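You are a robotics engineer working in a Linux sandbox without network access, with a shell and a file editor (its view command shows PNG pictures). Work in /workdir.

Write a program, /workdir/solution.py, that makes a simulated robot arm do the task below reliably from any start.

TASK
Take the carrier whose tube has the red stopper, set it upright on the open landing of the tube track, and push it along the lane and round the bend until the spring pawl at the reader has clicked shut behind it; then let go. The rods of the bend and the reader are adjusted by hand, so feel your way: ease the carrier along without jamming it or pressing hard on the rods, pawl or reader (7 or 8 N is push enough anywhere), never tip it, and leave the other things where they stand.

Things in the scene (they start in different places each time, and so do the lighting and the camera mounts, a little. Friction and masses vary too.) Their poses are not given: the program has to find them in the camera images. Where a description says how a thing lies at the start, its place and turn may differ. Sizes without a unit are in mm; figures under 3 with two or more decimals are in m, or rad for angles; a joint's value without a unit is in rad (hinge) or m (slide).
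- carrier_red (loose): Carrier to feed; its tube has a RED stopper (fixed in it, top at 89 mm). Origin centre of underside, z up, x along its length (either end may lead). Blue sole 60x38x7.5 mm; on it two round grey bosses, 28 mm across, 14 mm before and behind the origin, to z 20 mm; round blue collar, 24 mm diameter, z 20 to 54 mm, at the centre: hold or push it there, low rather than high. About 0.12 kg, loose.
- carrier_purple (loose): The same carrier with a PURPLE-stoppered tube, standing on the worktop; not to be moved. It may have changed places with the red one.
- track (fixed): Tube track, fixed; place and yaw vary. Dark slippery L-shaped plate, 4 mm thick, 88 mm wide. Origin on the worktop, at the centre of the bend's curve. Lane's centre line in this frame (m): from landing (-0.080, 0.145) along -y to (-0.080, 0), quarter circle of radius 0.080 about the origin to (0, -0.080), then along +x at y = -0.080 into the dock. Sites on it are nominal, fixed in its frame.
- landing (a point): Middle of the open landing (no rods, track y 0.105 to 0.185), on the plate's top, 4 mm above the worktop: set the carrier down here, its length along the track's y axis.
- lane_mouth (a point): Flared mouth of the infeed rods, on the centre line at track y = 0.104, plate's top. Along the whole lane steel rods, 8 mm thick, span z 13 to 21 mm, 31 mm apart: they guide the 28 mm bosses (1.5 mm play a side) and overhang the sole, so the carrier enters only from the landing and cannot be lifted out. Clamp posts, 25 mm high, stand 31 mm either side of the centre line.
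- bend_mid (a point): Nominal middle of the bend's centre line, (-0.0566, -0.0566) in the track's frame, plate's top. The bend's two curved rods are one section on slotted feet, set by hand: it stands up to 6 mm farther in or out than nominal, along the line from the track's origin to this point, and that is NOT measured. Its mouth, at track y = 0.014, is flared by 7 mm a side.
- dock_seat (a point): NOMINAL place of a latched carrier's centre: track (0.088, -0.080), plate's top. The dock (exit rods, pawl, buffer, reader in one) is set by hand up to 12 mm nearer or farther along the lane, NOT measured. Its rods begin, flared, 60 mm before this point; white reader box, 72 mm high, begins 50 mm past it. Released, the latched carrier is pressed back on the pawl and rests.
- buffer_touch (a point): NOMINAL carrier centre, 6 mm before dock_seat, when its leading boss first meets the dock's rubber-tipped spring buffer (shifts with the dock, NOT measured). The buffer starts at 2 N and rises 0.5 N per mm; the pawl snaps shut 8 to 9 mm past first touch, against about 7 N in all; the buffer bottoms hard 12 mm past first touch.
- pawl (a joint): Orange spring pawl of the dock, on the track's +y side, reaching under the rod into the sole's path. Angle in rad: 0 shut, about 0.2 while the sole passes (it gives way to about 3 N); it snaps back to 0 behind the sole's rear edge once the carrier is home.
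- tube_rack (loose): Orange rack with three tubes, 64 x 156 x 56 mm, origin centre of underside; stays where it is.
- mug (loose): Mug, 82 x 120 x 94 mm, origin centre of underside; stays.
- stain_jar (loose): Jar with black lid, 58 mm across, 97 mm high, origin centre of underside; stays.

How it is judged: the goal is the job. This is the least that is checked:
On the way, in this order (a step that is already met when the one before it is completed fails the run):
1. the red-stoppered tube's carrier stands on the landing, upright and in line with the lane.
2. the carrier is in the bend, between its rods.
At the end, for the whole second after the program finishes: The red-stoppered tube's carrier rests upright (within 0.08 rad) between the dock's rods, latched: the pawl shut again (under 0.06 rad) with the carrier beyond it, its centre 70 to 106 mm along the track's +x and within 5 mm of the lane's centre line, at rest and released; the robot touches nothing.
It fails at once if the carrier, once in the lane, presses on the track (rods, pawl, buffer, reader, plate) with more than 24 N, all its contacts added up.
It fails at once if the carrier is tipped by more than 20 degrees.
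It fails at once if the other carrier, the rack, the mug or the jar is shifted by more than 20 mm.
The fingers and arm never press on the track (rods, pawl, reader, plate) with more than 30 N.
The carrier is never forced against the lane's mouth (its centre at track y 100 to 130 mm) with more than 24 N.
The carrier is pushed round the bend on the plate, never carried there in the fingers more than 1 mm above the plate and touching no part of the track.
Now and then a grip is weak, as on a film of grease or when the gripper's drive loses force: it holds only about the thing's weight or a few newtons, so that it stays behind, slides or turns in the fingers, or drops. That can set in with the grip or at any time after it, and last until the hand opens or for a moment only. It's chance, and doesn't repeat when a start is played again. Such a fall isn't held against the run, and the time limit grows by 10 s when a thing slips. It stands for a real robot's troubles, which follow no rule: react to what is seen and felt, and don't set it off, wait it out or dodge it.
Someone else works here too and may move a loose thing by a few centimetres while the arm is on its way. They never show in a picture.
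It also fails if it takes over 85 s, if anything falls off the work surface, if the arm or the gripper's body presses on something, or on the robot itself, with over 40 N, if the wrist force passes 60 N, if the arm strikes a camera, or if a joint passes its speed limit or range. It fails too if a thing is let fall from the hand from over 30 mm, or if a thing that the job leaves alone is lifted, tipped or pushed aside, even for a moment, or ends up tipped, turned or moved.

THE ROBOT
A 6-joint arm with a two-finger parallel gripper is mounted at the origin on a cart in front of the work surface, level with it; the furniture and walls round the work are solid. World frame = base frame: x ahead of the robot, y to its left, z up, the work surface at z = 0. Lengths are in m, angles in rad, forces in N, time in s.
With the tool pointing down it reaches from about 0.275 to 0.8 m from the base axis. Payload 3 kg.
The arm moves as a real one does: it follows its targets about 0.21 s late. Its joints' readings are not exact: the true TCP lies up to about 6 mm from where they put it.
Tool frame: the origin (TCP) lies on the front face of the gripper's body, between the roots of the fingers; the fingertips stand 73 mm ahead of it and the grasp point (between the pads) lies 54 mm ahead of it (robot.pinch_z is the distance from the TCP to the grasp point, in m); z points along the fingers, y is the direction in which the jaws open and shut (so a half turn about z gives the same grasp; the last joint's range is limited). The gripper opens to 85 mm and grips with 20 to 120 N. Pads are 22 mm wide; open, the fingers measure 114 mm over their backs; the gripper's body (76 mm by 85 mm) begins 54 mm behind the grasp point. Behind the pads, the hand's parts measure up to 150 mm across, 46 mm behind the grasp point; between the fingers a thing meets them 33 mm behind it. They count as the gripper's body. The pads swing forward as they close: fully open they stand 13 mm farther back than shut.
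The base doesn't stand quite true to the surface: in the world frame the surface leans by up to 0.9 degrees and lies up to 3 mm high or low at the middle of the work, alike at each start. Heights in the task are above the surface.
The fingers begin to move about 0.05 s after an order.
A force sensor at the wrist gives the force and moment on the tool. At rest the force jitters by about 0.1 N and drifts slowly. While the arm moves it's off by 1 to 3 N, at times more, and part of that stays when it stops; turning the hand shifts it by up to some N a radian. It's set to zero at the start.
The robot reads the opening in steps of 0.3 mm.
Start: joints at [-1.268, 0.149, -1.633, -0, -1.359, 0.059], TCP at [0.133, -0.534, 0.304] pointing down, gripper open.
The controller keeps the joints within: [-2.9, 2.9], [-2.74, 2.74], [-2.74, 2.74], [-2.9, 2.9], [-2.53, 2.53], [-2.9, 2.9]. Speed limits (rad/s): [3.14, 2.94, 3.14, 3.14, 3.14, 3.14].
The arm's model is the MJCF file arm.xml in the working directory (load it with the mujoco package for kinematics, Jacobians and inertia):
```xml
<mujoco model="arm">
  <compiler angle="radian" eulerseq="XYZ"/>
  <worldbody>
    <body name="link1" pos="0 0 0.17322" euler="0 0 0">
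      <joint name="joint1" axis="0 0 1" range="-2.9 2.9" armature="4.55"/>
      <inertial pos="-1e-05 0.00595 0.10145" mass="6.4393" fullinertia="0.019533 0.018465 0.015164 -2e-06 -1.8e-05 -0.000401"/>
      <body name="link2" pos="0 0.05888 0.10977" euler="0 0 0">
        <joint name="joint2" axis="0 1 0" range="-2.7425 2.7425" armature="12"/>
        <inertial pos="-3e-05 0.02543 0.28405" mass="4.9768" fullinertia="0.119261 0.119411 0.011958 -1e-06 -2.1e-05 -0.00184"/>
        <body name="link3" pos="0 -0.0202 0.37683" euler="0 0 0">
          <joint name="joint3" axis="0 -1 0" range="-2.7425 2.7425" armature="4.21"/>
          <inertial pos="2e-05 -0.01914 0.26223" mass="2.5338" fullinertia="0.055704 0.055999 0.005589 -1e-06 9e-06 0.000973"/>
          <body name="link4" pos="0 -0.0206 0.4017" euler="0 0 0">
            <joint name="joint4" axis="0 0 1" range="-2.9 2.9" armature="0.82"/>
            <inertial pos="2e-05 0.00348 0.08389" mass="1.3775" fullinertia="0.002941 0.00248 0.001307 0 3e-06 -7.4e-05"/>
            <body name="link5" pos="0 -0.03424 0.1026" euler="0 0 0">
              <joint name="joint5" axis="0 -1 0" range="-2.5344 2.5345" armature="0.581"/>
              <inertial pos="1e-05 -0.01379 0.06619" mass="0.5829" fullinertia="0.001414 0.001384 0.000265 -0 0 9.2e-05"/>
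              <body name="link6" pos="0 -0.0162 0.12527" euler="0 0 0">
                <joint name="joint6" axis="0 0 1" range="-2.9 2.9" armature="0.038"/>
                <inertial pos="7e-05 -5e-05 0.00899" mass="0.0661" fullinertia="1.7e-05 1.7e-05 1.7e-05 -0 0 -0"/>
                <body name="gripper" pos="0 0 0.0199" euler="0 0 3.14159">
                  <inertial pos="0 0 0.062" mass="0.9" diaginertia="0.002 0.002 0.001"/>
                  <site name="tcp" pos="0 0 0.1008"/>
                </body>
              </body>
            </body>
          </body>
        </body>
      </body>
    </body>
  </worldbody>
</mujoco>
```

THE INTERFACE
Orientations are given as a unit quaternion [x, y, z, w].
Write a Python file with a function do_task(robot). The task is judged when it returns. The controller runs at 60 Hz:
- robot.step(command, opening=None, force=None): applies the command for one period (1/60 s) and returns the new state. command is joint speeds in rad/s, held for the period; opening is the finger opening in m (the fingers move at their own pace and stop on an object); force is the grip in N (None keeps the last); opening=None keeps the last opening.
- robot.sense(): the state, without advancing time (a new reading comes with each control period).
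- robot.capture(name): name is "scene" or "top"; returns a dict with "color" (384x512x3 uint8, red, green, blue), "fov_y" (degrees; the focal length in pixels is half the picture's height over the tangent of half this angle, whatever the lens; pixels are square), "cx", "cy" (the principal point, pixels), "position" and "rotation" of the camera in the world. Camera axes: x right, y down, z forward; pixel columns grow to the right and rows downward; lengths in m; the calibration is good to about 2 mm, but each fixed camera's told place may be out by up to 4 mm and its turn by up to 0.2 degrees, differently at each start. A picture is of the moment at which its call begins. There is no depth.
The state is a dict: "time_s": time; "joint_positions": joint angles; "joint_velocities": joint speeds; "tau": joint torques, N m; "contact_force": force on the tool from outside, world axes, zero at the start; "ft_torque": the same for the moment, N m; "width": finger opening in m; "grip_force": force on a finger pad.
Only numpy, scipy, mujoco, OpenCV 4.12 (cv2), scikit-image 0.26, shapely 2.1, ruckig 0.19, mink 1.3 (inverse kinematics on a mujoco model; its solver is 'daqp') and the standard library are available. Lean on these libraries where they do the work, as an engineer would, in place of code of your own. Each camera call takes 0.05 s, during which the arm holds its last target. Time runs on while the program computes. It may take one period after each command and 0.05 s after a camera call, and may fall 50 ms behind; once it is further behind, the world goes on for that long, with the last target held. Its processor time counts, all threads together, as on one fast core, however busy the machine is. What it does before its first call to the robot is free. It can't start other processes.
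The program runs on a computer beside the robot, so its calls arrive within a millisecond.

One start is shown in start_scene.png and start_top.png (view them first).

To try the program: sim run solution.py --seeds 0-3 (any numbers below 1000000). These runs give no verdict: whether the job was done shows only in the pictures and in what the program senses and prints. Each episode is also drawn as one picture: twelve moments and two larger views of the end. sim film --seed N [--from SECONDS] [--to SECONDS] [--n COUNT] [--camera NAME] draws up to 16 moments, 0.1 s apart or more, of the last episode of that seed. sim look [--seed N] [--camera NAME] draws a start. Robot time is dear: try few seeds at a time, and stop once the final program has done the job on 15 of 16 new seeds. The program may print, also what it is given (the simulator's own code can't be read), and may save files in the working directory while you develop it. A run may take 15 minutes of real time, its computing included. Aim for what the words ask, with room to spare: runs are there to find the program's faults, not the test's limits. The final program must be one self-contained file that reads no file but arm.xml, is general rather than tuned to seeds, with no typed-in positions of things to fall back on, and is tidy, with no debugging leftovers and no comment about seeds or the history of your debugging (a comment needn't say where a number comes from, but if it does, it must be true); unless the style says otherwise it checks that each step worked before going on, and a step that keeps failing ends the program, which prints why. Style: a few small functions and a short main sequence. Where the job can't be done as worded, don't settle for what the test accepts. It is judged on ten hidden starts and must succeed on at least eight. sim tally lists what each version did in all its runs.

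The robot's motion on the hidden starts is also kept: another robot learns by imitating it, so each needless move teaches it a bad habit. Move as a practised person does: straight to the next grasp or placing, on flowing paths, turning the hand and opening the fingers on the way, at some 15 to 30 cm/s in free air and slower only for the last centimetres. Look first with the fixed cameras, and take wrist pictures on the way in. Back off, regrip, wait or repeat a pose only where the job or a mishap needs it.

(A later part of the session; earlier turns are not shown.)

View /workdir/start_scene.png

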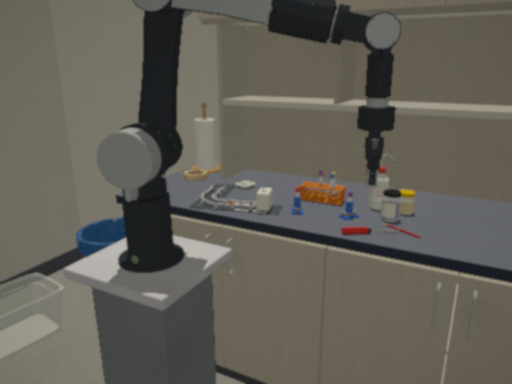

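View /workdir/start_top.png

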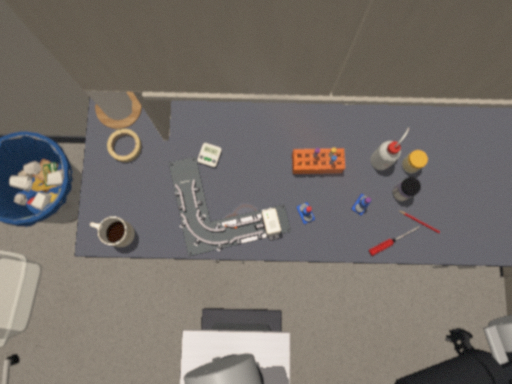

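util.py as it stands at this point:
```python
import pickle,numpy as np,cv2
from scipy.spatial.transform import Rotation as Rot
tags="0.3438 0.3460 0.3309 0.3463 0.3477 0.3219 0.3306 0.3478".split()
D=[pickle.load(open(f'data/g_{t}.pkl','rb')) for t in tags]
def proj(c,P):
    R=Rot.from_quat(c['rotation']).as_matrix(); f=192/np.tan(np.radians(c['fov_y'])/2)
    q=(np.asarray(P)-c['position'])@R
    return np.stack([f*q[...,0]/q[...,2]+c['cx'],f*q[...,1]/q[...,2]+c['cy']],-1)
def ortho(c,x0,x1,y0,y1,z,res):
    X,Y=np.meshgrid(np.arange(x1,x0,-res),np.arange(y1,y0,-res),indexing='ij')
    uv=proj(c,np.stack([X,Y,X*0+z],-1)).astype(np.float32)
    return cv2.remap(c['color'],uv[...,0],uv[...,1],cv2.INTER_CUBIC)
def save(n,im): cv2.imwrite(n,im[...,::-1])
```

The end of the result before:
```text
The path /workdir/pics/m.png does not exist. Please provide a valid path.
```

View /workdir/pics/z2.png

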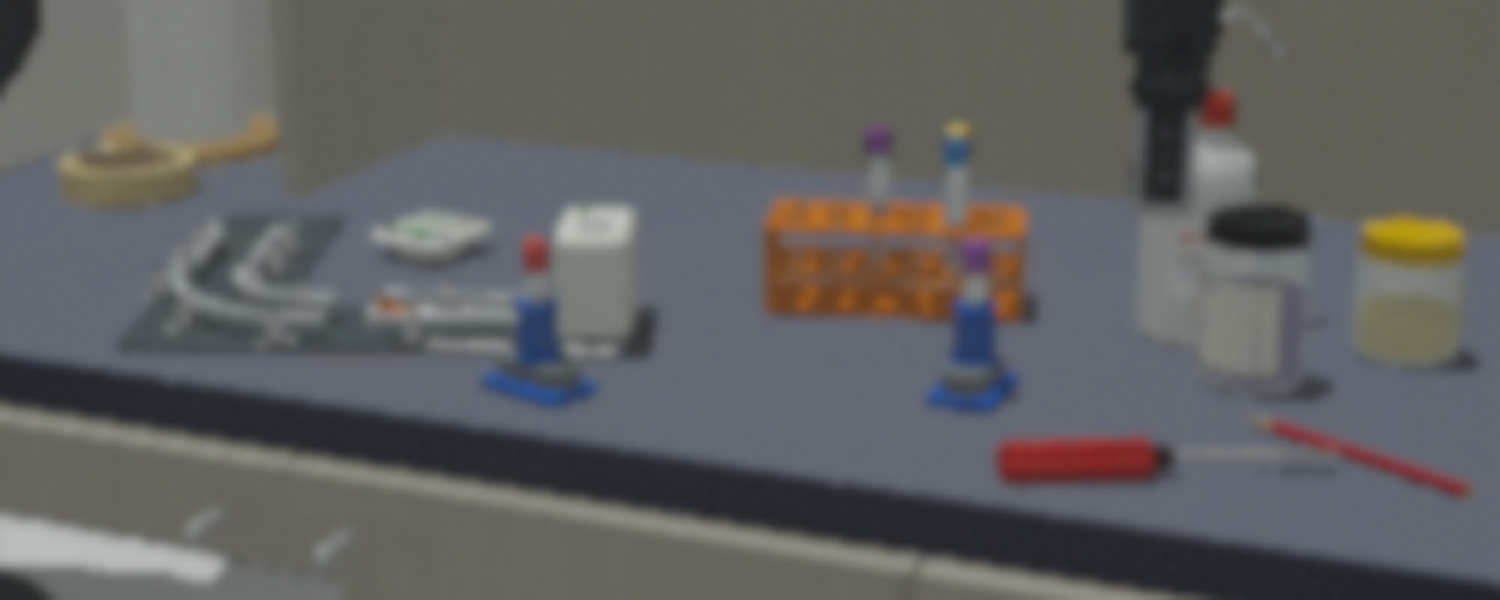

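```bash
cd /workdir; ls pics; sim look --seed 100 --camera top; ls pics | wc -l
```

```text
look_1.png
look_10.png
look_11.png
look_12.png
look_13.png
look_14.png
look_15.png
look_16.png
look_17.png
look_18.png
look_19.png
look_2.png
look_20.png
look_21.png
look_22.png
look_23.png
look_24.png
look_25.png
look_26.png
look_27.png
look_28.png
look_29.png
look_3.png
look_30.png
look_31.png
look_32.png
look_33.png
look_34.png
look_35.png
look_36.png
look_37.png
look_38.png
look_39.png
look_4.png
look_40.png
look_41.png
look_42.png
look_5.png
look_6.png
look_7.png
look_8.png
look_9.png
o.png
t.png
z.png
z2.png
picture: /workdir/pics/look_43.png
47
```

```bash
cd /workdir; python -c "
from util import *
ims=[cv2.imread(f'pics/look_{s}.png')[90:275,120:450] for s in range(3,43)]
cv2.imwrite('pics/m.png',np.vstack([np.hstack(ims[i:i+5]) for i in range(0,40,5)]))
c=D[0]['scene'][0]
im=cv2.resize(c['color'][0:250,150:420],None,fx=5,fy=5,interpolation=cv2.INTER_CUBIC)
im=np.clip(im*1.6,0,255).astype(np.uint8)
for x,col in ((0.735,(255,0,0)),(0.80,(0,255,0))):
  for z in np.arange(0,.7,.05):
    u=(proj(c,[x,.24,z])+.5-[150,0])*5; cv2.circle(im,tuple(u.astype(int)),3,col,-1)
  for y in np.arange(-.5,.25,.05):
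    u=(proj(c,[x,y,.35])+.5-[150,0])*5; cv2.circle(im,tuple(u.astype(int)),3,col,-1)
save('pics/z2.png',im)
"
```

View /workdir/pics/m.png

View /workdir/pics/z2.png

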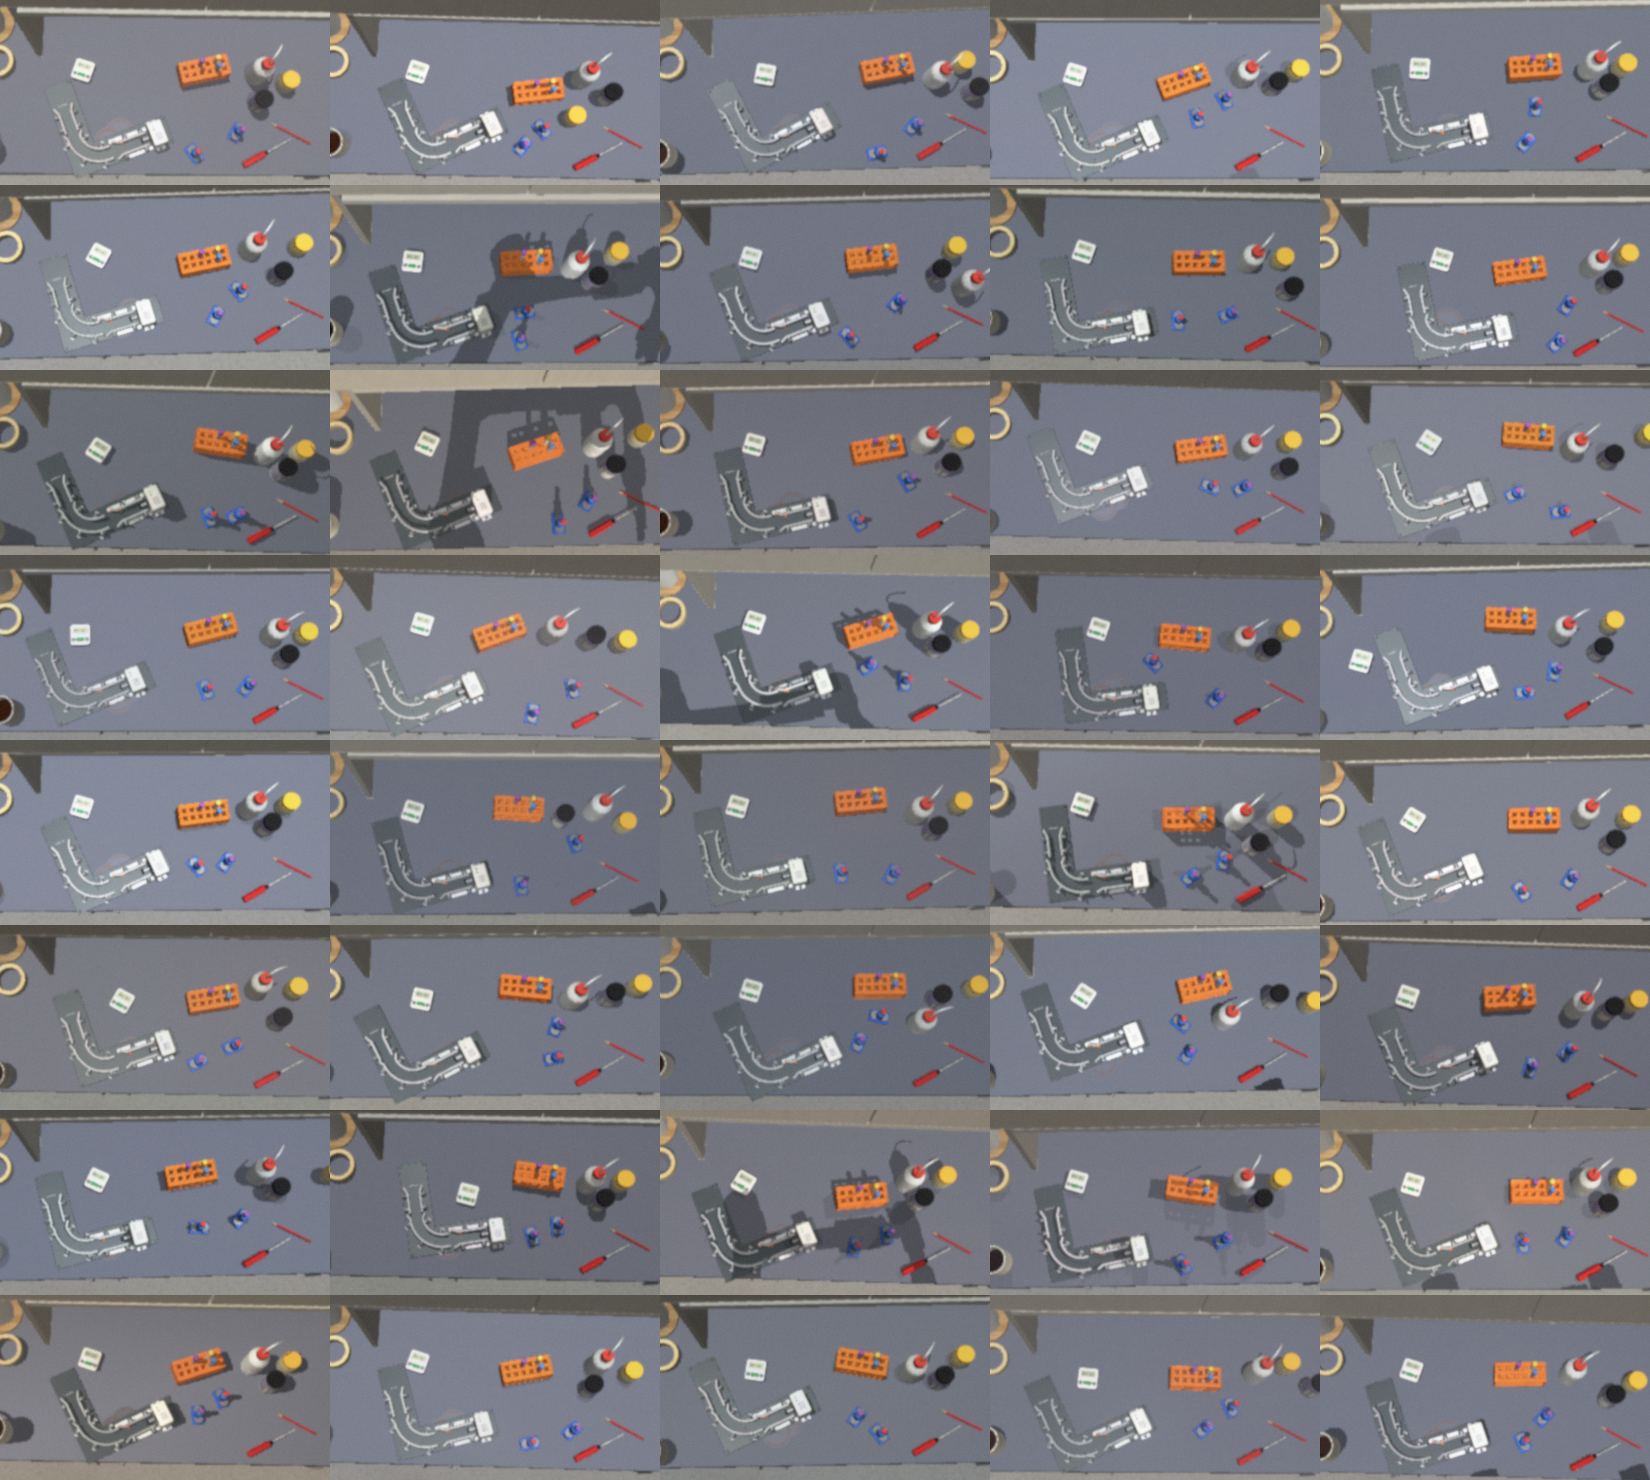

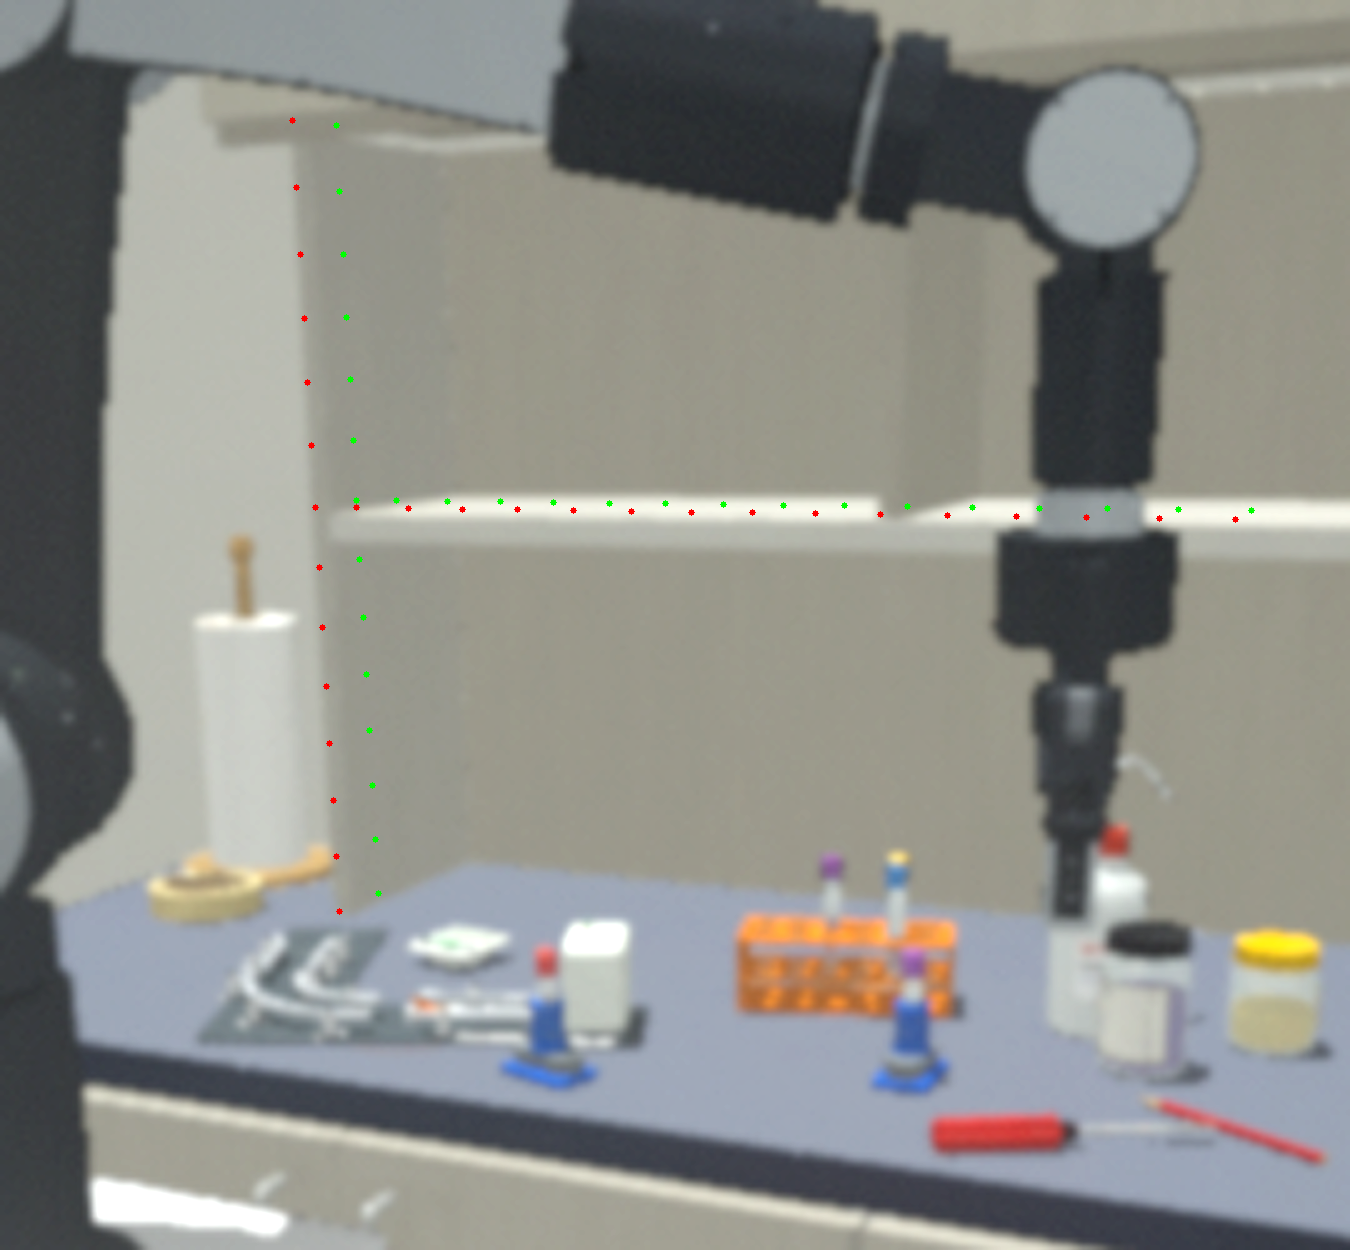

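```bash
cd /workdir; cat > percep.py <<'E'
import cv2
import numpy as np
from scipy.ndimage import map_coordinates
from scipy.optimize import minimize
from scipy.spatial.transform import Rotation

STOPPER_Z = 0.085
ROD_Z, ROD_OFFSET, BEND_R = 0.018, 0.0195, 0.080
READER_Z, READER_X = 0.072, 0.138

def surface(xy):
    return 0*np.asarray(xy)[..., 0]

def turn(xy, yaw):
    c, s = np.cos(yaw), np.sin(yaw)
    return np.asarray(xy) @ np.array([[c, s], [-s, c]])

class View:
    def __init__(self, shot):
        self.rgb = shot["color"].astype(np.float32)
        self.origin = np.asarray(shot["position"])
        self.axes = Rotation.from_quat(shot["rotation"]).as_matrix()
        self.focal = len(self.rgb) / 2 / np.tan(np.radians(shot["fov_y"]) / 2)
        self.centre = np.array([shot["cx"], shot["cy"]])

    def pixel(self, xy, height):
        xy = np.asarray(xy)
        z = surface(xy) + height
        p = (np.concatenate([xy, z[..., None]], -1) - self.origin) @ self.axes
        return self.focal * p[..., :2] / p[..., 2:] + self.centre

    def place(self, pixel, height):
        ray = self.axes @ np.append((pixel - self.centre) / self.focal, 1)
        xy = self.origin[:2]
        for _ in range(3):
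            xy = self.origin[:2] + ray[:2] * (surface(xy) + height - self.origin[2]) / ray[2]
        return xy

    def sample(self, image, xy, height):
        return map_coordinates(image, np.moveaxis(self.pixel(xy, height), -1, 0)[::-1], order=1)

    def tint(self, r, g, b):
        return self.rgb @ np.float32([r, g, b]) / (self.rgb @ np.float32([1, 1, 1]) + 30)

def rod_points(bend, offset):
    y, a, x = np.arange(.024, .1, .003), np.radians(np.arange(188, 272, 2.5)), np.arange(.066, .116, .003)
    flare = 0.38 * np.maximum(y - 0.080, 0)
    return np.vstack([part for s in (-1, 1) for part in (
        np.c_[-BEND_R + s * (offset + flare), y],
        (BEND_R + s * offset) * np.c_[np.cos(a), np.sin(a)] - bend / np.sqrt(2),
        np.c_[x, np.full_like(x, -BEND_R + s * offset)])])

def find_track(view):
    light = np.log(view.rgb.min(2) + 20)
    ridge = np.clip(cv2.GaussianBlur(light, (0, 0), 0.7) - cv2.GaussianBlur(light, (0, 0), 2.5), -.1, .1)
    cell, half = 0.004, 36
    grid = np.moveaxis(np.mgrid[0.15:0.95:cell, -0.65:0.65:cell], 0, -1)
    plan, guesses = view.sample(ridge, grid, ROD_Z), []
    for yaw in np.radians(np.arange(0, 360, 4)):
        mask = np.zeros((2 * half + 1,) * 2, np.float32)
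        mask[tuple(np.round(turn(rod_points(0, ROD_OFFSET), yaw) / cell + half).astype(int).T)] = 1
        match = cv2.matchTemplate(plan, cv2.GaussianBlur(mask / mask.sum(), (0, 0), 1), cv2.TM_CCORR)
        _, best, _, (j, i) = cv2.minMaxLoc(match)
        guesses.append((best, *grid[i + half, j + half], yaw, 0))
    light = cv2.GaussianBlur(light, (0, 0), 0.5)
    def cost(p):
        rods, lane = (view.sample(light, turn(rod_points(p[3], d), p[2]) + p[:2], ROD_Z) for d in (ROD_OFFSET-.0015, ROD_OFFSET-.0065))
        return np.mean(lane - rods)
    start = np.array(max(guesses)[1:])
    simplex = np.vstack([start, start + np.diag([.003, .003, .03, .003])])
    fit = minimize(cost, start, method="Nelder-Mead", options=dict(initial_simplex=simplex, xatol=5e-5, fatol=1e-5))
    x, y, yaw, bend = fit.x
    shifts = np.arange(-.016, .016, .0002)
    lid = np.stack(np.broadcast_arrays(READER_X + shifts[:, None], np.linspace(-.105, -.055, 12)), -1)
    grey = view.rgb.min(2)
    inside, outside = (view.sample(grey, turn(lid + [d, 0], yaw) + [x, y], READER_Z).mean(1) for d in (.003, -.003))
    return fit.x, shifts[np.argmax(inside - outside)], -fit.fun, max(guesses)[0]

SOLE = np.moveaxis(np.mgrid[-.036:.0361:.002, -.026:.0261:.002], 0, -1).reshape(-1, 2)
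BLUE = (np.abs(SOLE) <= [.0301, .0191]).all(1) & (np.hypot(np.abs(SOLE[:, 0]) - .014, SOLE[:, 1]) > .014)

def find_carrier(view, colour):
    hue, blue = view.tint(*colour), view.tint(-1, 0, 1)
    count, labels, stats, _ = cv2.connectedComponentsWithStats((hue > 0.2).astype(np.uint8))
    found=[]
    for k in range(1, count):
        if not 12 < stats[k, cv2.CC_STAT_AREA] < 90: continue
        v, u = np.nonzero(labels == k)
        xy = view.place(np.average(np.c_[u, v], 0, hue[v, u]), STOPPER_Z)
        yaws = np.radians(np.arange(0, 180, 1.5))
        spots = xy + np.stack([turn(SOLE, a) for a in yaws])
        seen = view.sample(blue, spots, 0.008)
        hidden = np.zeros(seen.shape,bool)
        for h in (.025,.05,.085):
            hidden |= np.linalg.norm(spots - view.place(view.pixel(xy, h), .008),axis=-1) < .014
        w=~hidden
        score = (seen*w)[:,BLUE].sum(1)/w[:,BLUE].sum(1) - (seen*w)[:,~BLUE].sum(1)/w[:,~BLUE].sum(1)
        found.append((score.max(), xy, yaws[score.argmax()], stats[k,4]))
    return sorted(found,key=lambda f:-f[0])
E
cat > p2.py <<'E'
from util import *
from percep import *
import time
cv2.setNumThreads(1)
shots=[d['top'][0] for d in D]
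for s in range(3,43):
    c=dict(D[0]['top'][0]); c['color']=cv2.imread(f'pics/look_{s}.png')[...,::-1]; shots.append(c)
out=[]
for n,c in enumerate(shots):
    v=View(c); t=time.time(); p,dock,q,q0=find_track(v); t1=time.time(); f=find_carrier(v,(1,-1,0)); t2=time.time()
    print(n,p.round(4),'%.4f %.2f %.3f'%(dock,q,q0),[(round(a[0],2),int(a[3])) for a in f],'%.2f %.2f'%(t1-t,t2-t1),(turn([-.08,.145],p[2])+p[:2]).round(3))
    _,xy,a,_=f[0]
    g=np.moveaxis(np.mgrid[-.05:.05:.0005,-.05:.05:.0005],0,-1)
    im=np.dstack([v.sample(v.rgb[...,k],turn(g,a)+xy,.008) for k in range(3)]).astype(np.uint8)
    cv2.rectangle(im,(62,40),(138,160),(255,255,0)); out.append(im)
    if n<8:
        g=np.moveaxis(np.mgrid[-.14:.22:.0005,-.14:.2:.0005],0,-1)
        im=np.dstack([v.sample(v.rgb[...,k],turn(g,p[2])+p[:2],.018) for k in range(3)]).astype(np.uint8)
        for r in rod_points(p[3],ROD_OFFSET): cv2.circle(im,(int((r[1]+.14)/.0005),int((r[0]+.14)/.0005)),1,(255,0,0),-1)
        cv2.line(im,(100,int((.058+dock+.14)/.0005)),(140,int((.058+dock+.14)/.0005)),(0,255,0))
        D[n]['im']=im
save('pics/m.png',np.vstack([np.hstack(out[i:i+8]) for i in range(0,48,8)]))
save('pics/t.png',np.vstack([np.hstack([d['im'] for d in D[i:i+3]]) for i in (0,3)]))
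E
python p2.py
```

View /workdir/pics/m.png

View /workdir/pics/t.png

```text
Traceback (most recent call last):
  File "/workdir/p2.py", line 10, in <module>
    v=View(c); t=time.time(); p,dock,q,q0=find_track(v); t1=time.time(); f=find_carrier(v,(1,-1,0)); t2=time.time()
                                          ~~~~~~~~~~^^^
  File "/workdir/percep.py", line 61, in find_track
    mask[tuple(np.round(turn(rod_points(0, ROD_OFFSET), yaw) / cell + half).astype(int).T)] = 1
    ~~~~^^^^^^^^^^^^^^^^^^^^^^^^^^^^^^^^^^^^^^^^^^^^^^^^^^^^^^^^^^^^^^^^^^^^^^^^^^^^^^^^^^^
IndexError: index 73 is out of bounds for axis 0 with size 73
```

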